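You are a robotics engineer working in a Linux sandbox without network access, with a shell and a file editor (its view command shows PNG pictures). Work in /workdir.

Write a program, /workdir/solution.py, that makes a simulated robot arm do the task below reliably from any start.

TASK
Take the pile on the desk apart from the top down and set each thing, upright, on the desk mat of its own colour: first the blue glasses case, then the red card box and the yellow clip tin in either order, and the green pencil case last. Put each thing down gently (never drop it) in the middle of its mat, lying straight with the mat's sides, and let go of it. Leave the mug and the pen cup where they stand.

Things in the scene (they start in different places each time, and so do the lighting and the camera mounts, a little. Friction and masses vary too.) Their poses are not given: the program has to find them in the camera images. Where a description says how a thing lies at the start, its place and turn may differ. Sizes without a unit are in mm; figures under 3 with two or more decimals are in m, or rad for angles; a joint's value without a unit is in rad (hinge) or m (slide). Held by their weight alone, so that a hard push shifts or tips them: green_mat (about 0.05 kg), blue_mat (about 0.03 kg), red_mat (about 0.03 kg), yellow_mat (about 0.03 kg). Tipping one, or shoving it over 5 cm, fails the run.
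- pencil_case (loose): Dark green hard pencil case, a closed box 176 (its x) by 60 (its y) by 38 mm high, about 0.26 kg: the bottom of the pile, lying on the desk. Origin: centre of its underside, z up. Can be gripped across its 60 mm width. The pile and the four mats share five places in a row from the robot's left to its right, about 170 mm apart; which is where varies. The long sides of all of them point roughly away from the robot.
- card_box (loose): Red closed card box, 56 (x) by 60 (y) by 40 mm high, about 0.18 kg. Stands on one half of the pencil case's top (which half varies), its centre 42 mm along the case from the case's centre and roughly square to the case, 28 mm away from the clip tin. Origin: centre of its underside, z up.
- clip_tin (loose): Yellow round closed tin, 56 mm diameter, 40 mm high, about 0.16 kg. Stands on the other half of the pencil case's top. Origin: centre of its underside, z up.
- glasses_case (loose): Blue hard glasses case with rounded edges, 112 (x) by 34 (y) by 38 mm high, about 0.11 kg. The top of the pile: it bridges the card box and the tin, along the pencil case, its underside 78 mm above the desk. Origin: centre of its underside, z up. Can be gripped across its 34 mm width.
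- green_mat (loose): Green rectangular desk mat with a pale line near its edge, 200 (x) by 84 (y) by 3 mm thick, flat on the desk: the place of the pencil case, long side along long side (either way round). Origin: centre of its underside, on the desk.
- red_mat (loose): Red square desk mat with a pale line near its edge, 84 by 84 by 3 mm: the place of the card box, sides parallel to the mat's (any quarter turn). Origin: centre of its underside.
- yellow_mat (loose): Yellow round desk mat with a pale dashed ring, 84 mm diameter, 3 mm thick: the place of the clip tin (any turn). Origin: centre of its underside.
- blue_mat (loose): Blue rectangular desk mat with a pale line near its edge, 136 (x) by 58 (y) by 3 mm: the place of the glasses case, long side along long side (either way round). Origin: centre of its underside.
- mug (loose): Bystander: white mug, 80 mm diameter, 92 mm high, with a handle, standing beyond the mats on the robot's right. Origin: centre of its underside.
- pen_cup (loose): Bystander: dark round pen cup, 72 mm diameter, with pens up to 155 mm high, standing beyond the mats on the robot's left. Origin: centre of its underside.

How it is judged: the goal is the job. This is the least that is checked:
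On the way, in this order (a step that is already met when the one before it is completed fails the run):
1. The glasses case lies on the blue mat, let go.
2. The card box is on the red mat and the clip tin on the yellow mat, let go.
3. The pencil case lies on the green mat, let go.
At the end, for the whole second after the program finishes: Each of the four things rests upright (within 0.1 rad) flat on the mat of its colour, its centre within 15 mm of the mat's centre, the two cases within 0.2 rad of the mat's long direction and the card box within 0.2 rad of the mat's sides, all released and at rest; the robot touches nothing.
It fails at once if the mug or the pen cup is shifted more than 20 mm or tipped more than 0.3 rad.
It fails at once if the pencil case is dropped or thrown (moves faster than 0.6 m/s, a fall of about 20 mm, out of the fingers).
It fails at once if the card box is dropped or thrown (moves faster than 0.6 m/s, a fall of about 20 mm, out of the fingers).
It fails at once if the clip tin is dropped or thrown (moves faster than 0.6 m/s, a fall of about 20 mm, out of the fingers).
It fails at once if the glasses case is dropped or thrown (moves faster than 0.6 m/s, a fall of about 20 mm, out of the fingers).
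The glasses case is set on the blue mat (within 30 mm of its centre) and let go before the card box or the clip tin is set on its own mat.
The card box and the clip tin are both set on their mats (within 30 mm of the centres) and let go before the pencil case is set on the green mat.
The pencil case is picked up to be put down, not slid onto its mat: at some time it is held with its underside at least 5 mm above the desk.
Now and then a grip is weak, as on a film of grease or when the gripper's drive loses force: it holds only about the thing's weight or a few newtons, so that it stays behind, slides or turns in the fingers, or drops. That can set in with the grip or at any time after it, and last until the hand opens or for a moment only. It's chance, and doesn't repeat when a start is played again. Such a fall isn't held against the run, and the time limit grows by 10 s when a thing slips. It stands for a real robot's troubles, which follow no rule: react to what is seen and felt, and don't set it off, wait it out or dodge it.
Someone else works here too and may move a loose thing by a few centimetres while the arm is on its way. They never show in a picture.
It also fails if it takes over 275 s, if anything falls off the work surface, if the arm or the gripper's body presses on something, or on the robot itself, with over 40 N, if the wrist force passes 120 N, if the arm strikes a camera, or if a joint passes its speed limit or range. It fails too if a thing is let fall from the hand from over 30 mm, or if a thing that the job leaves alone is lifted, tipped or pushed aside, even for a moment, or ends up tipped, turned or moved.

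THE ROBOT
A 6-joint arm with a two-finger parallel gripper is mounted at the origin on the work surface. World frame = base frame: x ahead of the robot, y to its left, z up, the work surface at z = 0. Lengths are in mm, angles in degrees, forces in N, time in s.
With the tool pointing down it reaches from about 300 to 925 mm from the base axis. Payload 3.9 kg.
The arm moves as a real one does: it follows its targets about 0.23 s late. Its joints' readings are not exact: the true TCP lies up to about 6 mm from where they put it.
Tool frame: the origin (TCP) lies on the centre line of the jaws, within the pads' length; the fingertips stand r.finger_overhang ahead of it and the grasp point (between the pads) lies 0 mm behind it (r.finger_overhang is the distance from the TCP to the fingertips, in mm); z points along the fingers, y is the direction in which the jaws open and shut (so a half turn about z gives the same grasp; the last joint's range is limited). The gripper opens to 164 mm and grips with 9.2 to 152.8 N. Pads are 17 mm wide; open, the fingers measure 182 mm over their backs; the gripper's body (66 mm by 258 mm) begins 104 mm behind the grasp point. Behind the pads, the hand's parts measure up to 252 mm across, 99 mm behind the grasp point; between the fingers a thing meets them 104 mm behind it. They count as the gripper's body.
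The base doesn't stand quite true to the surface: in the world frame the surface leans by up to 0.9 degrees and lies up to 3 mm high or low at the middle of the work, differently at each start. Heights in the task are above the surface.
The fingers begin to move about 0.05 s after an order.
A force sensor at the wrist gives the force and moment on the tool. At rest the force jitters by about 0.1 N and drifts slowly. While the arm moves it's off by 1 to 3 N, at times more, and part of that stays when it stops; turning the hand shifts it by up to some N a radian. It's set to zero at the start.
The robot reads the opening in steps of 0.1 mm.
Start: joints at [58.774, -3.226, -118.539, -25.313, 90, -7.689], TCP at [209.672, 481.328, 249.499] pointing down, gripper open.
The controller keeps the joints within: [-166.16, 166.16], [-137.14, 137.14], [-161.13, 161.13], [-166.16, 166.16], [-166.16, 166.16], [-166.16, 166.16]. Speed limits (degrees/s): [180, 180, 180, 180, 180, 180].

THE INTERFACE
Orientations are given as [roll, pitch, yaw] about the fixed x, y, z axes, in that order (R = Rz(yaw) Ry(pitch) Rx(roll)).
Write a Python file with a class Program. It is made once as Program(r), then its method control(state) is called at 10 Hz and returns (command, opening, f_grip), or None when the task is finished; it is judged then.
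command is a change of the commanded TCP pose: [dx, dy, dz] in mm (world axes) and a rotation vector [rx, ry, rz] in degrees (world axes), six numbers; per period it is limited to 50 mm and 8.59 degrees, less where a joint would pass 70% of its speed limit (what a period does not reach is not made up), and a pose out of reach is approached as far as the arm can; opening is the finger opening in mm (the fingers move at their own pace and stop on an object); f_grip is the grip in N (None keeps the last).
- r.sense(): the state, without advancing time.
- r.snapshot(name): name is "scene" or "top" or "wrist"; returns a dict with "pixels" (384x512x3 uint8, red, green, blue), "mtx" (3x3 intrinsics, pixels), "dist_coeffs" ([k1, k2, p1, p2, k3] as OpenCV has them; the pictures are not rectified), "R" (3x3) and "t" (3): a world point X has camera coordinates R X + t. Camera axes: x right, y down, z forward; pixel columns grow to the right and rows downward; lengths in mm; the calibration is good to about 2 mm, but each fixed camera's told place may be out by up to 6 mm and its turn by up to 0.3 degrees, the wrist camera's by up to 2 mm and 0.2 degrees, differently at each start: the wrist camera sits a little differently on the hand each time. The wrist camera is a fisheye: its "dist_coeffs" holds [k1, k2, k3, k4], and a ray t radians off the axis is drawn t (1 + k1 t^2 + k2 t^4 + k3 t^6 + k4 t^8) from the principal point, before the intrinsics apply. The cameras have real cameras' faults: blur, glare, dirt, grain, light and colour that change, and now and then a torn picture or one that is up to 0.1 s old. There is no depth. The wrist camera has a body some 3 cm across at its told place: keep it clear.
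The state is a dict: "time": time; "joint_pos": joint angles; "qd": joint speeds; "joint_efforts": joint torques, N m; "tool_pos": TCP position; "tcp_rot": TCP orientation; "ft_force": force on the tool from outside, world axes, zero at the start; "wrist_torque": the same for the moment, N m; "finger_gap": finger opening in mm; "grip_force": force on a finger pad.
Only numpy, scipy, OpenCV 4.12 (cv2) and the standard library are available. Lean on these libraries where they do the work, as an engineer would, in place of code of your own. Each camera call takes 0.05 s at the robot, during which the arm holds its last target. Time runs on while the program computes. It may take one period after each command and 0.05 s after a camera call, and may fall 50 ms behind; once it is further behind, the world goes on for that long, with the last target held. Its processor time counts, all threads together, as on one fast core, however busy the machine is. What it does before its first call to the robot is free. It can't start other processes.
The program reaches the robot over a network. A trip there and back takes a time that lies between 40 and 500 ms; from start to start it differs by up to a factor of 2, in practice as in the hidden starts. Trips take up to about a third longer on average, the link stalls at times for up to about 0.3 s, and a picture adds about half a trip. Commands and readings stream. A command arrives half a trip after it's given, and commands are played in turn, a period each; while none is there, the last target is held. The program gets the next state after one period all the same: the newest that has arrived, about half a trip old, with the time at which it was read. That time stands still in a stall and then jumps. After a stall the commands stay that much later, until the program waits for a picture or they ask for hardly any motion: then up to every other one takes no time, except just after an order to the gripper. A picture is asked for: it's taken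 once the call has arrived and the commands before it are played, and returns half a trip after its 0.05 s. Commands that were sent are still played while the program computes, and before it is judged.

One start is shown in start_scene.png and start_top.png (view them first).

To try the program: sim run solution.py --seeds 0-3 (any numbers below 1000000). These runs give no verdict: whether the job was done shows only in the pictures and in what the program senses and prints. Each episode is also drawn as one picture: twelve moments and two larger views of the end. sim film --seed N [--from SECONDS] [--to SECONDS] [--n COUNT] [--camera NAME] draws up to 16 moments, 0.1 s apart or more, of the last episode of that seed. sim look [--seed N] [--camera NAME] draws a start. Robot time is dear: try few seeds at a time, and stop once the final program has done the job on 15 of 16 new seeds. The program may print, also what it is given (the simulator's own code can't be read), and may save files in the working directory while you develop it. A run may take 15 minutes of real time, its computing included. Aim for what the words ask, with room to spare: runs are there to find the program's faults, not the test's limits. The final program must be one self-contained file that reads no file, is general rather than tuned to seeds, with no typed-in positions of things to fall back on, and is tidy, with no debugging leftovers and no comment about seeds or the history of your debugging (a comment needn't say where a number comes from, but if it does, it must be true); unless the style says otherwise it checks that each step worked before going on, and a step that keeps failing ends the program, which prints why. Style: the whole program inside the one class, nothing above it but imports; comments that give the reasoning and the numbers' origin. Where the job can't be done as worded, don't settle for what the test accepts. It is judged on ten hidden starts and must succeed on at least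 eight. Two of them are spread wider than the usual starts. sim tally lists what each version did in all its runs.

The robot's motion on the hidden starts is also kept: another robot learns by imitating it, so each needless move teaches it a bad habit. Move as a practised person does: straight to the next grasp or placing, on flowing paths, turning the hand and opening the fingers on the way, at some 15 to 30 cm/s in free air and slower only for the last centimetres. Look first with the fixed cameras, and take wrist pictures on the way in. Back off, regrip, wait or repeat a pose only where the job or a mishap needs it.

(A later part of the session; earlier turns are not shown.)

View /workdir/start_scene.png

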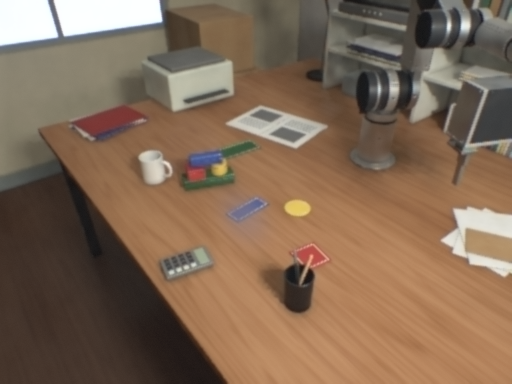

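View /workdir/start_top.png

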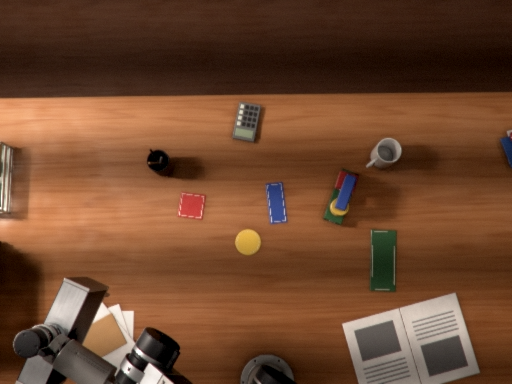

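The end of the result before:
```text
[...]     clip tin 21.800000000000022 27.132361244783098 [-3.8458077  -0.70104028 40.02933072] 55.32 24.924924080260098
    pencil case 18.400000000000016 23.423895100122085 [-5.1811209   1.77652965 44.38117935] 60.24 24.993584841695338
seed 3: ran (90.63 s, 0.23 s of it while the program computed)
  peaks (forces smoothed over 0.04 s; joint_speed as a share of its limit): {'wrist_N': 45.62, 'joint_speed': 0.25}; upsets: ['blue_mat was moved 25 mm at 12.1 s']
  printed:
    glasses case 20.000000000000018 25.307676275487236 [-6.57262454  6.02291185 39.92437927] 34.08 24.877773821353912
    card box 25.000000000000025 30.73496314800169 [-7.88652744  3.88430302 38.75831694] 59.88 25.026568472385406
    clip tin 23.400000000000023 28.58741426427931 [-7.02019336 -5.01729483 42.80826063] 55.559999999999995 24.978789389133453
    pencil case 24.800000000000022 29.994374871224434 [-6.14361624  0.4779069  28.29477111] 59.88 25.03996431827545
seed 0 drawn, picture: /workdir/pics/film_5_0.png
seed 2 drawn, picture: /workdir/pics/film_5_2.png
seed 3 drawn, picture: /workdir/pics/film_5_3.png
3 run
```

```bash
cd /workdir; ls d; python3 -c "
import pickle,glob,cv2,numpy as np
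np.set_printoptions(precision=1,suppress=True,linewidth=200)
for k,f in enumerate(sorted(glob.glob('d/q_*'))):
    o=pickle.load(open(f,'rb'))
    w=[]
    for tag,c,p,st,q in o['shots']:
        if c=='wrist':
            im=p['pixels'][20:240,110:410].copy(); cv2.putText(im,tag+' %.1f'%st['time'],(3,12),0,.45,(0,255,255)); w.append(im)
    cv2.imwrite(f'w{k}.png',np.vstack([np.hstack(w[i+1:i+7]) for i in range(0,28,7)])[...,::-1])
    print(f); last=None
    for tag,st,q in o['log']:
        if tag!=last and 'glasses' in tag: print(tag,st['time'],st['tool_pos'])
        last=tag
    if k==0:
        for tag,st,q in o['log']:
            if 'glasses' in tag: print(tag[:5],'%.2f'%st['time'],q,st['tool_pos'],st['ft_force'],st['wrist_torque']*10,'%.1f %.1f'%(st['finger_gap'],st['grip_force']))
"
```

View /workdir/pics/film_5_2.png

View /workdir/w0.png

View /workdir/w1.png

View /workdir/w2.png

```text
p_1799217204762.pkl
p_1799217205562.pkl
q_14234.pkl
q_2090.pkl
q_21558.pkl
d/q_14234.pkl
hover glasses case 1.8083 [209.6 481.2 249.4]
down glasses case 8.2417 [ 439.8 -189.2  203.1]
close glasses case 10.0417 [ 484.  -193.9  121.7]
lift glasses case 12.275 [ 484.5 -193.8  103.1]
side glasses case 13.675 [503.5 -92.7 140.9]
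back glasses case 14.7083 [509.  -48.6 140.1]
lower glasses case 16.8417 [481.3  54.  108.2]
creep glasses case 18.6417 [524.3  40.2  42. ]
open glasses case 21.2417 [528.8  39.8  29.1]
up glasses case 22.775 [524.   40.1  24. ]
hover 1.81 [210.  479.9 249.3  66.3   0. ] [209.6 481.2 249.4] [ 0. -0. -0.] [-0.1  0.   0.1] 164.0 0.0
hover 1.91 [211.9 474.5 248.9  65.7   0. ] [209.6 481.2 249.4] [ 0.  -0.  -0.1] [-0.   0.  -0.1] 164.0 0.0
hover 2.01 [215.9 462.8 248.1  64.5   0. ] [209.6 481.2 249.4] [ 0.  -0.1  0. ] [0. 0. 0.] 164.0 0.0
hover 2.11 [222.2 444.5 246.8  62.5   0. ] [209.6 481.2 249.4] [-0.  -0.  -0.1] [-0.1  0.1 -0.1] 164.0 0.0
hover 2.21 [229.9 422.2 245.3  60.1   0. ] [209.6 481.2 249.4] [-0.1  0.  -0.1] [-0.1 -0.1 -0. ] 164.0 0.0
hover 2.31 [238.  398.6 243.7  57.5   0. ] [209.6 481.2 249.5] [-0.   0.2 -0.1] [ 0.1  0.  -0. ] 155.9 0.0
hover 2.41 [246.1 375.  242.   55.    0. ] [210.2 480.7 250.3] [0.  0.8 0.1] [ 0.6  0.1 -0.1] 141.8 0.0
hover 2.51 [254.2 351.4 240.4  52.4   0. ] [211.4 476.7 249.8] [-0.9  0.5 -0.8] [1.  0.4 0.1] 127.0 0.0
hover 2.61 [262.3 327.8 238.8  49.9   0. ] [214.4 468.1 249. ] [-0.5  1.  -0.4] [1.3 0.3 0. ] 112.1 0.0
hover 2.71 [270.4 304.2 237.1  47.3   0. ] [219.4 454.3 248.1] [-0.6  1.8 -1.1] [1.1 0.3 0. ] 97.2 0.0
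hover 2.81 [278.5 280.6 235.5  44.8   0. ] [226.2 436.3 247.2] [ 0.1  0.7 -0.4] [ 0.7  0.2 -0.1] 86.0 0.0
hover 2.91 [286.5 257.1 233.9  42.2   0. ] [233.8 415.2 245.9] [ 0.6 -0.1 -0.5] [ 0.3 -0.1 -0. ] 84.2 0.0
hover 3.01 [294.6 233.5 232.2  39.7   0. ] [241.7 392.6 244.5] [-1.6 -1.3  0.1] [ 0.1  0.1 -0. ] 84.0 0.0
hover 3.11 [302.7 209.9 230.6  37.1   0. ] [249.7 369.4 242.9] [ 1.2  1.3 -0.3] [ 0.  -0.2 -0. ] 84.0 0.0
hover 3.21 [310.8 186.3 229.   34.6   0. ] [257.9 346.  241.3] [-0.3 -0.8 -0. ] [ 0.  -0.1  0.1] 84.0 0.0
hover 3.30 [318.9 162.7 227.3  32.    0. ] [265.3 324.4 239.8] [ 0.3 -0.5 -0.6] [-0.1 -0.   0. ] 84.0 0.0
hover 3.41 [327.  139.1 225.7  29.5   0. ] [274.1 298.9 237.9] [-0.8 -0.3  0.4] [ 0.1 -0.1  0. ] 84.0 0.0
hover 3.51 [335.1 115.5 224.1  26.9   0. ] [282.2 275.3 236.2] [ 1.1  0.5 -1.1] [ 0.  -0.3 -0. ] 84.0 0.0
hover 3.61 [343.2  91.9 222.4  24.4   0. ] [290.3 251.8 234.5] [ 0.2  0.5 -2.1] [-0.2 -0.2 -0. ] 84.0 0.0
hover 3.71 [351.3  68.3 220.8  21.8   0. ] [298.4 228.2 232.8] [ 0.3 -1.1  0.1] [-0.1 -0.3  0. ] 84.0 0.0
hover 3.81 [359.4  44.7 219.2  19.3   0. ] [306.5 204.7 231.1] [ 1.  -0.4 -0.6] [-0.1 -0.3 -0.1] 84.0 0.0
hover 3.91 [367.5  21.1 217.5  16.7   0. ] [314.6 181.2 229.4] [ 1.2  0.1 -0.8] [ 0.  -0.3 -0. ] 84.0 0.0
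hover 4.01 [375.6  -2.5 215.9  14.2   0. ] [322.7 157.6 227.7] [ 0.3  0.8 -0.3] [-0.2 -0.3 -0. ] 84.0 0.0
hover 4.11 [383.7 -26.1 214.3  11.6   0. ] [330.4 134.  225.8] [ 1.1 -0.6  0.3] [-0.1 -0.4 -0. ] 84.0 0.0
hover 4.21 [391.8 -49.7 212.7   9.1   0. ] [338.4 110.6 224.3] [ 1.6 -0.5  0.5] [-0.1 -0.3 -0.1] 84.0 0.0
hover 4.31 [399.9 -73.3 211.    6.5   0. ] [346.5  87.1 222.9] [ 0.6 -0.  -0.6] [-0.2 -0.4 -0.1] 84.0 0.0
hover 4.41 [408.  -96.9 209.4   4.    0. ] [354.5  63.6 221.2] [-0.4  1.   0.3] [-0.2 -0.5  0. ] 84.0 0.0
hover 4.51 [ 416.1 -120.5  207.8    1.4    0. ] [361.7  40.1 218.6] [ 0.9 -0.2 -1.1] [-0.3 -0.  -0.1] 84.0 0.0
hover 4.61 [ 424.  -143.3  206.2   -1.     0. ] [369.7  16.7 216.9] [ 1.   0.2 -0. ] [-0.2 -0.4 -0. ] 84.0 0.0
hover 4.71 [ 430.8 -163.2  204.8   -3.2    0. ] [377.7  -6.8 215.4] [ 0.2 -1.3  0.5] [-0.1 -0.5 -0. ] 84.0 0.0
hover 4.81 [ 435.8 -177.7  203.8   -4.8    0. ] [385.8 -30.3 213.8] [ 0.5 -1.4 -0.4] [-0.3 -0.5 -0.1] 84.0 0.0
hover 4.91 [ 438.5 -185.7  203.2   -5.6    0. ] [393.8 -53.9 212.3] [ 1.6 -0.8  0.2] [-0.4 -0.5  0.1] 84.0 0.0
hover 5.01 [ 439.5 -188.7  203.    -5.9    0. ] [401.8 -77.4 210.8] [ 1.7 -1.2 -0. ] [-0.3 -0.3 -0. ] 84.0 0.0
hover 5.10 [ 439.7 -189.2  203.    -6.     0. ] [409.2 -98.9 209.4] [-0.7 -0.3 -1.4] [-0.4 -0.5 -0. ] 84.0 0.0
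hover 5.21 [ 439.7 -189.2  203.    -6.     0. ] [ 417.6 -123.8  207.8] [ 1.1 -2.2 -0.7] [-0.8 -0.5 -0.1] 84.0 0.0
down  8.24 [ 440.  -189.3  202.6   -6.     0. ] [ 439.8 -189.2  203.1] [ 0.9 -0.5 -0.2] [-0.4 -0.6 -0.1] 84.0 0.0
down  8.34 [ 441.4 -189.4  200.7   -6.     0. ] [ 439.8 -189.1  203.1] [ 0.9 -0.5 -0.1] [-0.6 -0.6 -0.2] 84.0 0.0
down  8.44 [ 444.4 -189.7  196.7   -6.     0. ] [ 439.8 -189.1  203.1] [ 0.8 -0.5 -0.2] [-0.4 -0.6 -0. ] 84.0 0.0
down  8.54 [ 449.  -190.2  190.6   -6.     0. ] [ 439.8 -189.1  203.1] [ 0.9 -0.5 -0.2] [-0.3 -0.5 -0.1] 84.0 0.0
down  8.64 [ 454.6 -190.8  183.    -6.     0. ] [ 439.8 -189.1  203.1] [ 0.8 -0.6 -0.2] [-0.4 -0.6 -0.2] 84.0 0.0
down  8.74 [ 460.6 -191.4  175.    -6.     0. ] [ 439.8 -189.2  203.1] [ 0.9 -0.6 -0.1] [-0.5 -0.5 -0.1] 84.0 0.0
down  8.83 [ 466.6 -192.1  167.    -6.     0. ] [ 440.1 -189.3  202.8] [ 0.7 -0.4 -0.2] [-0.3 -0.3 -0.1] 84.0 0.0
down  8.94 [ 472.4 -192.7  158.9   -6.     0. ] [ 441.2 -189.9  201.7] [ 0.  -1.   0.1] [-0.6 -0.  -0.2] 84.0 0.0
down  9.04 [ 477.5 -193.2  150.7   -6.     0. ] [ 443.7 -190.4  199.4] [-0.1 -1.1  0.7] [-0.5 -0.1 -0.1] 84.0 0.0
down  9.14 [ 481.3 -193.6  141.9   -6.     0. ] [ 447.3 -190.7  194.8] [ 0.8 -0.8  0.8] [-0.5 -0.3 -0.1] 84.0 0.0
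down  9.24 [ 483.5 -193.8  132.7   -6.     0. ] [ 451.7 -190.9  188.2] [ 0.5 -0.6 -0. ] [-0.4 -0.3 -0.2] 84.0 0.0
down  9.34 [ 484.3 -193.9  123.2   -6.     0. ] [ 456.9 -191.3  180.8] [ 1.2 -0.5  0. ] [-0.4 -0.6 -0.1] 84.0 0.0
down  9.44 [ 484.5 -194.   114.7   -6.     0. ] [ 462.5 -191.8  173.1] [ 0.4 -0.4  0.8] [-0.5 -0.4 -0.1] 84.0 0.0
down  9.54 [ 484.5 -194.   108.3   -6.     0. ] [ 468.1 -192.2  165.1] [ 1.  -0.9 -0.8] [-0.6 -0.4 -0. ] 84.0 0.0
down  9.64 [ 484.5 -194.   104.7   -6.     0. ] [ 473.5 -192.8  157. ] [ 1.9 -1.8  0.6] [-0.8 -0.7 -0.1] 84.0 0.0
down  9.74 [ 484.5 -194.   103.3   -6.     0. ] [ 477.9 -193.3  148.5] [ 1.1 -1.   0. ] [-0.5 -0.7 -0.1] 84.0 0.0
down  9.84 [ 484.5 -194.   103.    -6.     0. ] [ 481.2 -193.6  139.6] [ 1.1 -0.5  0.6] [-0.5 -1.  -0.2] 84.0 0.0
down  9.94 [ 484.5 -194.   103.    -6.     0. ] [ 483.1 -193.8  130.4] [ 0.6 -0.4 -0.4] [-0.6 -0.7 -0. ] 84.0 0.0
close 10.04 [ 484.5 -194.   103.    -6.     0. ] [ 484.  -193.9  121.7] [ 0.7 -0.  -0.7] [-0.5 -0.5 -0.2] 84.0 0.0
close 10.14 [ 484.5 -194.   103.    -6.     0. ] [ 484.3 -193.8  114.4] [ 1.2 -0.2 -1. ] [-0.4 -0.7 -0.1] 84.0 0.0
close 10.24 [ 484.5 -194.   103.    -6.     0. ] [ 484.5 -193.8  109.1] [ 0.1 -0.3 -0.2] [-0.6 -0.5 -0. ] 84.0 0.0
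close 10.34 [ 484.5 -194.   103.    -6.     0. ] [ 484.5 -193.9  106. ] [ 0.7 -1.  -0.5] [-0.4 -0.5 -0.2] 84.0 0.0
close 10.44 [ 484.5 -194.   103.    -6.     0. ] [ 484.6 -193.9  104.4] [ 0.7 -0.4 -0.1] [-0.5 -0.4 -0. ] 84.0 0.0
close 10.54 [ 484.5 -194.   103.    -6.     0. ] [ 484.6 -193.9  103.8] [ 0.8 -0.7  0. ] [-0.5 -0.4 -0.1] 75.8 0.0
close 10.64 [ 484.5 -194.   103.    -6.     0. ] [ 484.6 -193.9  103.5] [ 0.7 -0.9 -0. ] [-0.5 -0.5 -0.1] 61.8 0.0
close 10.74 [ 484.5 -194.   103.    -6.     0. ] [ 484.6 -193.9  103.3] [ 0.8 -0.8  0.1] [-0.4 -0.5  0.1] 47.0 0.0
close 10.83 [ 484.5 -194.   103.    -6.     0. ] [ 484.6 -193.9  103.3] [ 0.2 -0.8  0.8] [-0.1  0.6  0. ] 34.4 24.5
close 10.94 [ 484.5 -194.   103.    -6.     0. ] [ 484.6 -193.9  103.3] [ 0.4 -0.6  1.2] [ 0.1  0.7 -0.1] 34.4 24.4
close 11.04 [ 484.5 -194.   103.    -6.     0. ] [ 484.6 -193.9  103.2] [ 0.4 -1.4  0.2] [-1.4 -0.  -0.5] 33.8 18.5
close 11.14 [ 484.5 -194.   103.    -6.     0. ] [ 484.6 -193.9  103.2] [ 0.6 -0.8  1. ] [-0.5 -0.5  0. ] 34.0 8.3
close 11.23 [ 484.5 -194.   103.    -6.     0. ] [ 484.6 -193.9  103.2] [ 0.8 -0.8  0.9] [-0.8 -0.8 -0. ] 34.0 8.3
close 11.34 [ 484.5 -194.   103.    -6.     0. ] [ 484.6 -193.9  103.2] [ 0.8 -0.8  0.8] [-0.7 -0.8  0.1] 34.0 8.2
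close 11.44 [ 484.5 -194.   103.    -6.     0. ] [ 484.6 -193.9  103.2] [ 0.8 -0.9  0.9] [-0.8 -0.7 -0.1] 34.0 8.2
lift  12.28 [ 484.5 -194.   104.3   -6.     0. ] [ 484.5 -193.8  103.1] [ 0.9 -1.1  0.9] [-1.1 -1.2 -0.3] 33.8 25.0
lift  12.37 [ 484.6 -193.3  109.4   -6.1    0. ] [ 484.5 -193.8  103.1] [ 1. -1.  1.] [-1.1 -1.2 -0.1] 33.8 25.0
lift  12.47 [ 485.2 -189.7  118.2   -6.4    0. ] [ 484.5 -193.8  103.2] [ 0.9 -1.   1. ] [-1.2 -1.1 -0.2] 33.8 25.0
lift  12.57 [ 486.7 -180.6  128.3   -7.1    0. ] [ 484.5 -193.8  103.1] [ 0.9 -0.9  0.9] [-1.1 -1.2 -0.2] 33.8 25.0
lift  12.68 [ 489.4 -164.8  135.9   -8.4    0. ] [ 484.5 -193.8  103.1] [ 0.9 -1.   0.9] [-1.2 -1.2 -0.1] 33.8 25.0
lift  12.78 [ 493.  -143.5  139.4  -10.2    0. ] [ 484.6 -193.8  103.2] [ 0.9 -1.   0.9] [-1.1 -1.1 -0.1] 33.8 25.0
lift  12.88 [ 497.1 -119.5  140.   -12.2    0. ] [ 483.8 -193.4  103.3] [ 0.5 -0.8 -1.1] [-0.7 -0.6 -0.1] 33.8 25.0
lift  12.97 [501.1 -95.7 140.  -14.1   0. ] [ 483.4 -192.4  106.1] [ 1.1 -1.6 -1.5] [-1.  -0.3 -0.1] 33.8 25.0
lift  13.07 [504.6 -75.1 140.  -15.8   0. ] [ 484.4 -190.1  112.9] [ 1.4 -1.3 -1.3] [-1.4 -0.4 -0.1] 33.8 25.0
lift  13.18 [507.1 -60.2 140.  -17.    0. ] [ 486.1 -183.9  121.4] [ 0.6 -1.8 -0.3] [-1.9 -0.3 -0.1] 33.8 25.0
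lift  13.28 [508.4 -52.1 140.  -17.7   0. ] [ 488.4 -172.5  129.3] [ 0.  -1.6 -1.5] [-1.9 -0.3  0. ] 33.8 25.0
lift  13.38 [508.9 -49.2 140.  -18.    0. ] [ 491.5 -155.8  134.9] [ 0.2 -0.7 -1.4] [-1.3  0.2  0. ] 33.8 25.0
lift  13.47 [509.  -48.7 140.  -18.    0. ] [ 496.  -135.7  138.7] [ 0.1 -0.9  0.5] [-1.1 -0.7  0.1] 33.8 25.0
lift  13.57 [509.  -48.7 140.  -18.    0. ] [ 500.  -113.8  140.3] [ 0.9 -1.  -1.3] [-0.4 -0.6 -0.2] 33.8 25.0
side  13.68 [509.  -48.7 140.  -18.    0. ] [503.5 -92.7 140.9] [ 1.3 -0.1 -0.4] [ 0.3 -0.5 -0.1] 33.8 25.0
side  13.77 [509.  -48.7 140.  -18.    0. ] [506.  -76.5 141. ] [ 0.6 -0.1  0.2] [ 0.8 -0.8 -0.2] 33.8 25.0
side  13.88 [509.  -48.7 140.  -18.    0. ] [507.7 -62.6 140.9] [ 0.2  0.6 -1.1] [ 1.  -0.7 -0.2] 33.8 25.0
back  14.71 [508.7 -47.5 139.6 -18.    0. ] [509.  -48.6 140.1] [ 0.6 -1.1 -0.9] [-0.5 -0.5 -0.2] 33.8 25.0
back  14.81 [507.2 -42.2 138.  -18.    0. ] [509.  -48.6 140.1] [ 0.7 -1.1 -0.9] [-0.5 -0.6 -0.1] 33.8 25.0
back  14.91 [504.1 -30.6 134.4 -18.    0. ] [509.  -48.6 140.1] [ 0.6 -1.1 -1. ] [-0.7 -0.5 -0. ] 33.8 25.0
back  15.01 [499.3 -12.8 128.8 -18.    0. ] [509.  -48.6 140.1] [ 0.5 -1.1 -0.9] [-0.5 -0.4 -0.1] 33.8 25.0
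back  15.11 [493.5   8.4 122.2 -18.    0. ] [509.  -48.6 140.1] [ 0.7 -1.1 -1. ] [-0.5 -0.3 -0.1] 33.8 25.0
back  15.21 [488.2  28.  116.1 -18.    0. ] [509.  -48.4 140.1] [ 0.6 -1.4 -0.9] [-0.7 -0.5 -0.1] 33.8 25.0
back  15.31 [484.3  42.3 111.6 -18.    0. ] [509.2 -47.3 140.1] [ 0.7 -1.8 -0.7] [-1.1 -0.8 -0.1] 33.8 25.0
back  15.41 [482.2  50.4 109.1 -18.    0. ] [508.1 -43.2 138.7] [ 1.  -2.5 -0.1] [-1.6 -0.7 -0.1] 33.8 25.0
back  15.51 [481.3  53.4 108.2 -18.    0. ] [505.8 -35.  136.1] [ 1.  -2.5 -0.6] [-2.  -0.9 -0.1] 33.8 25.0
back  15.60 [481.2  53.9 108.  -18.    0. ] [502.7 -23.  132.4] [ 1.8 -2.7 -0.4] [-1.8 -0.8 -0.2] 33.8 25.0
back  15.71 [481.2  53.9 108.  -18.    0. ] [497.8  -4.6 126.5] [ 1.8 -1.5  0.2] [-0.9 -0.6 -0.1] 33.8 25.0
back  15.81 [481.2  53.9 108.  -18.    0. ] [492.9  13.5 120.8] [ 0.6 -0.5 -0.7] [-0.1 -0.4 -0. ] 33.8 25.0
back  15.91 [481.2  53.9 108.  -18.    0. ] [488.5  29.4 115.8] [ 1.1  0.6 -2. ] [ 0.6 -0.  -0.2] 33.8 25.0
back  16.01 [481.2  53.9 108.  -18.    0. ] [485.1  40.9 112.2] [-0.   0.1 -0.5] [ 0.8 -0.2 -0.2] 33.8 25.0
lower 16.84 [481.7  53.8 107.6 -18.    0. ] [481.3  54.  108.2] [ 0.8 -0.9 -1. ] [-0.5 -0.4  0. ] 33.8 25.0
lower 16.94 [483.9  53.1 106.1 -18.    0. ] [481.2  54.1 108.1] [ 0.6 -1.1 -0.9] [-0.4 -0.4 -0. ] 33.8 25.0
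lower 17.04 [488.6  51.5 102.8 -18.    0. ] [481.2  54.1 108.1] [ 0.6 -1.1 -0.8] [-0.5 -0.4 -0.1] 33.8 25.0
lower 17.14 [495.9  49.1  97.7 -18.    0. ] [481.2  54.1 108.1] [ 0.7 -0.9 -0.9] [-0.5 -0.5 -0.2] 33.8 25.0
lower 17.24 [504.7  46.3  91.2 -18.    0. ] [481.3  54.1 108.2] [ 0.8 -1.  -0.9] [-0.5 -0.4 -0.1] 33.8 25.0
lower 17.34 [512.8  43.7  83.8 -18.    0. ] [481.3  54.1 108. ] [ 0.7 -1.1 -0.9] [-0.5 -0.4 -0.1] 33.8 25.0
lower 17.44 [518.9  41.7  75.2 -18.    0. ] [481.3  54.  107.5] [ 0.6 -1.4 -1. ] [-0.5 -0.3 -0.1] 33.8 25.0
lower 17.54 [522.4  40.6  65.4 -18.    0. ] [482.2  53.9 105.9] [ 0.  -0.7 -1.6] [-0.4  0.3 -0.1] 33.8 25.0
lower 17.64 [523.7  40.1  55.5 -18.    0. ] [486.   52.9 103.9] [ 0.6 -0.3 -1.3] [-0.4  0.2 -0.1] 33.8 25.0
lower 17.74 [524.   40.   47.4 -18.    0. ] [491.8  51.  100.3] [-0.5 -0.9 -0.6] [-0.3  0.2 -0.1] 33.8 25.0
lower 17.84 [524.   40.   42.5 -18.    0. ] [499.2  48.5  95.2] [ 0.8 -0.5 -0.5] [-0.3 -0.3  0.1] 33.8 25.0
lower 17.93 [524.   40.   40.4 -18.    0. ] [506.2  46.2  89.3] [ 0.8 -0.5  0. ] [-0.4 -0.8 -0.1] 33.8 25.0
lower 18.03 [524.  40.  40. -18.   0.] [513.   43.9  81.8] [ 0.7 -1.1 -0.4] [-0.6 -1.1 -0.1] 33.8 25.0
lower 18.14 [524.  40.  40. -18.   0.] [518.5  42.1  72.2] [ 0.1 -1.2 -0.8] [-0.6 -1.  -0.2] 33.8 25.0
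lower 18.24 [524.  40.  40. -18.   0.] [521.5  41.1  63. ] [-0.2 -2.  -1.9] [-0.7 -0.4 -0. ] 33.8 25.0
lower 18.34 [524.  40.  40. -18.   0.] [524.   40.5  55.1] [ 1.2 -1.4 -0.6] [-0.8 -1.2 -0.1] 33.8 25.0
lower 18.44 [524.  40.  40. -18.   0.] [524.4  40.3  48.5] [ 0.2 -0.7 -1. ] [-0.5 -0.6 -0.1] 33.8 25.0
lower 18.54 [524.  40.  40. -18.   0.] [524.3  40.2  44.2] [ 0.6 -0.9 -0.8] [-0.4 -0.5 -0.1] 33.8 25.0
creep 18.64 [524.   40.   39.2 -18.    0. ] [524.3  40.2  42. ] [ 0.5 -0.7 -1.2] [-0.4 -0.5 -0.1] 33.8 25.0
creep 18.74 [524.   40.   38.4 -18.    0. ] [524.3  40.2  41. ] [ 0.5 -1.  -0.9] [-0.5 -0.3 -0.1] 33.8 25.0
creep 18.83 [524.   40.   37.6 -18.    0. ] [524.3  40.2  40.7] [ 0.5 -0.6 -1. ] [-0.5 -0.3 -0. ] 33.8 25.0
creep 18.94 [524.   40.   36.8 -18.    0. ] [524.2  40.2  40.4] [ 0.8 -1.  -1. ] [-0.6 -0.5 -0.2] 33.8 25.0
creep 19.04 [524.  40.  36. -18.   0.] [524.1  40.2  40.3] [ 0.7 -1.1 -1.1] [-0.5 -0.4 -0.2] 33.8 25.0
creep 19.14 [524.   40.   35.2 -18.    0. ] [524.1  40.2  40.1] [ 0.7 -1.1 -0.9] [-0.5 -0.5 -0.1] 33.8 25.0
creep 19.24 [524.   40.   34.4 -18.    0. ] [524.1  40.1  39.7] [ 0.5 -0.8 -0.8] [-0.4 -0.4 -0.1] 33.8 25.0
creep 19.34 [524.   40.   33.6 -18.    0. ] [524.   40.2  39. ] [ 0.6 -1.  -1.4] [-0.4 -0.4 -0.1] 33.8 25.0
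creep 19.44 [524.   40.   32.8 -18.    0. ] [524.1  40.2  38.3] [ 0.6 -0.9 -1.2] [-0.5 -0.4 -0.1] 33.8 25.0
creep 19.54 [524.  40.  32. -18.   0.] [524.   40.2  37.5] [ 0.9 -1.  -0.8] [-0.5 -0.5 -0.3] 33.8 25.0
creep 19.64 [524.   40.   31.2 -18.    0. ] [524.   40.1  36.7] [ 0.9 -0.5 -0.8] [-0.3 -0.5 -0.1] 33.8 25.0
creep 19.73 [524.   40.   30.4 -18.    0. ] [524.1  40.2  36. ] [ 0.8 -0.8 -0.6] [-0.4 -0.4 -0.1] 33.8 25.0
creep 19.83 [524.   40.   29.6 -18.    0. ] [524.   40.2  35.2] [ 0.7 -0.9 -0.9] [-0.5 -0.5 -0.1] 33.8 25.0
creep 19.94 [524.   40.   28.8 -18.    0. ] [524.   40.2  34.3] [ 0.7 -0.9 -0.8] [-0.4 -0.5 -0. ] 33.8 25.0
creep 20.04 [524.  40.  28. -18.   0.] [524.   40.2  33.5] [ 0.6 -0.8 -0.6] [-0.3 -0.4 -0.2] 33.8 25.0
creep 20.14 [524.   40.   27.2 -18.    0. ] [524.1  40.2  32.7] [ 0.8 -0.9 -0.7] [-0.3 -0.4 -0.2] 33.8 25.0
creep 20.24 [524.   40.   26.4 -18.    0. ] [524.   40.2  31.9] [ 0.6 -0.9 -0.8] [-0.3 -0.4 -0.1] 33.8 25.0
creep 20.34 [524.   40.   25.6 -18.    0. ] [524.1  40.2  31.2] [ 0.9 -1.1 -0.8] [-0.5 -0.4 -0.1] 33.8 25.0
creep 20.44 [524.   40.   24.8 -18.    0. ] [524.1  40.2  30.3] [ 1.  -0.9 -0.8] [-0.6 -0.5 -0.1] 33.8 25.0
creep 20.54 [524.  40.  24. -18.   0.] [524.4  40.2  29.9] [-0.4 -0.8  7. ] [ 1.7  5.3 -0. ] 33.8 25.0
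creep 20.64 [524.  40.  24. -18.   0.] [525.2  40.1  29.8] [-2.4 -1.  15.2] [ 3.  11.4  0. ] 33.8 25.0
creep 20.74 [524.  40.  24. -18.   0.] [525.9  40.1  29.7] [-4.5 -0.7 22.6] [ 3.9 15.8  0.1] 33.8 25.0
creep 20.83 [524.  40.  24. -18.   0.] [526.6  40.   29.7] [-5.  -1.4 26.3] [ 2.  16.3 -0.1] 33.8 25.0
creep 20.94 [524.  40.  24. -18.   0.] [527.3  40.   29.5] [-8.2 -1.8 36.6] [ 1.7 22.8 -0.3] 33.8 25.0
creep 21.04 [524.  40.  24. -18.   0.] [528.   39.9  29.4] [-8.4 -0.8 39.9] [ 1.7 23.7 -0.1] 33.8 25.0
creep 21.14 [524.  40.  24. -18.   0.] [528.6  39.9  29.2] [-11.3  -0.7  48.6] [ 1.7 31.1 -0.3] 33.8 25.0
open  21.24 [524.  40.  24. -18.   0.] [528.8  39.8  29.1] [-11.2  -1.3  49.8] [-0.6 30.7 -1. ] 33.8 25.0
open  21.33 [524.  40.  24. -18.   0.] [528.9  39.9  29. ] [-14.   -0.9  52.1] [ 0.5 37.7 -0.7] 33.8 25.0
open  21.44 [524.  40.  24. -18.   0.] [528.9  39.8  29. ] [-10.9  -1.1  48.9] [ 0.1 28.9 -0.4] 33.8 25.0
open  21.54 [524.  40.  24. -18.   0.] [529.   39.8  29. ] [-12.7  -1.   50.7] [ 0.2 33.7 -0.3] 33.8 25.0
open  21.64 [524.  40.  24. -18.   0.] [528.9  39.8  29. ] [-13.  -1.  51.] [ 0.2 34.4 -0.5] 33.8 25.0
open  21.74 [524.  40.  24. -18.   0.] [525.   40.1  25.2] [-0.1 -0.5 -1.5] [-0.4  0.9 -0.3] 42.0 0.0
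open  21.84 [524.  40.  24. -18.   0.] [524.4  40.1  24.4] [ 1.1 -0.5  0.1] [-0.4 -0.5  0. ] 56.0 0.0
open  21.94 [524.  40.  24. -18.   0.] [524.2  40.1  24.2] [ 1.  -0.5  0.3] [-0.3 -0.5  0. ] 63.0 0.0
up gl 22.77 [524.   40.   25.3 -18.    0. ] [524.   40.1  24. ] [ 0.9 -0.7  0.1] [-0.4 -0.7 -0.1] 64.0 0.0
up gl 22.88 [524.   40.   31.1 -18.    0. ] [524.   40.1  24. ] [ 0.9 -0.6  0.2] [-0.4 -0.6 -0.2] 64.0 0.0
up gl 22.97 [524.   40.   43.6 -18.    0. ] [524.   40.1  24. ] [ 0.9 -0.7  0.1] [-0.4 -0.6 -0.1] 64.0 0.0
up gl 23.07 [524.   40.   62.3 -18.    0. ] [524.   40.1  24. ] [ 1.  -0.7  0.2] [-0.3 -0.7 -0.1] 64.0 0.0
up gl 23.18 [524.   40.   82.9 -18.    0. ] [524.   40.1  24. ] [ 0.9 -0.6  0.2] [-0.3 -0.5 -0.1] 64.0 0.0
up gl 23.27 [524.   40.   99.4 -18.    0. ] [523.8  40.1  23.9] [ 0.9 -0.6  0.2] [-0.3 -0.7 -0.1] 64.0 0.0
up gl 23.38 [524.   40.  109.2 -18.    0. ] [523.2  40.2  24.4] [ 1.  -0.6 -0.5] [-0.4 -0.6 -0.1] 64.0 0.0
up gl 23.48 [524.   40.  113.2 -18.    0. ] [522.5  40.2  28.1] [ 0.4 -1.1 -1.4] [-0.3 -0.2 -0.2] 64.0 0.0
up gl 23.57 [524.  40. 114. -18.   0.] [522.9  40.2  37.1] [ 1.6 -1.1 -1.4] [-0.5 -0.6 -0.2] 64.0 0.0
up gl 23.67 [524.  40. 114. -18.   0.] [523.3  40.2  49.7] [-1.1 -0.5 -1.2] [-0.4 -0.6 -0.1] 64.0 0.0
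up gl 23.77 [524.  40. 114. -18.   0.] [523.8  40.1  68. ] [ 0.9 -0.1  0.9] [-0.5 -0.6 -0.1] 64.0 0.0
up gl 23.88 [524.  40. 114. -18.   0.] [524.2  40.1  84.6] [ 0.9 -1.1  0.9] [-0.4 -0.6 -0.1] 64.0 0.0
d/q_2090.pkl
hover glasses case 1.3917 [209.5 481.  249.1]
down glasses case 6.0417 [433.8 294.3 203.5]
close glasses case 7.8417 [472.6 272.  115.2]
lift glasses case 9.9417 [472.9 271.8 103.6]
side glasses case 11.3417 [560.2 189.2 141. ]
back glasses case 12.2333 [579.1 170.6 140.5]
lower glasses case 14.025 [599.6 113.2 108.5]
creep glasses case 15.8167 [644.6 108.5  41.6]
open glasses case 18.725 [648.5 108.6  27.4]
up glasses case 20.1167 [644.2 108.4  21.9]
d/q_21558.pkl
hover glasses case 1.45 [209.5 481.  249. ]
down glasses case 5.8667 [420.3 211.3 203.5]
close glasses case 7.6667 [464.8 206.6 115.8]
lift glasses case 9.775 [465.2 206.6 103.6]
side glasses case 12.775 [ 439.1 -313.6  141.6]
back glasses case 13.6833 [ 436.7 -350.1  140.5]
lower glasses case 15.6917 [ 387.1 -440.   108.5]
creep glasses case 17.4917 [ 432.2 -440.3   41.5]
open glasses case 20.5917 [ 434.6 -443.2   25.3]
up glasses case 22.0 [ 432.1 -440.    20.4]
```

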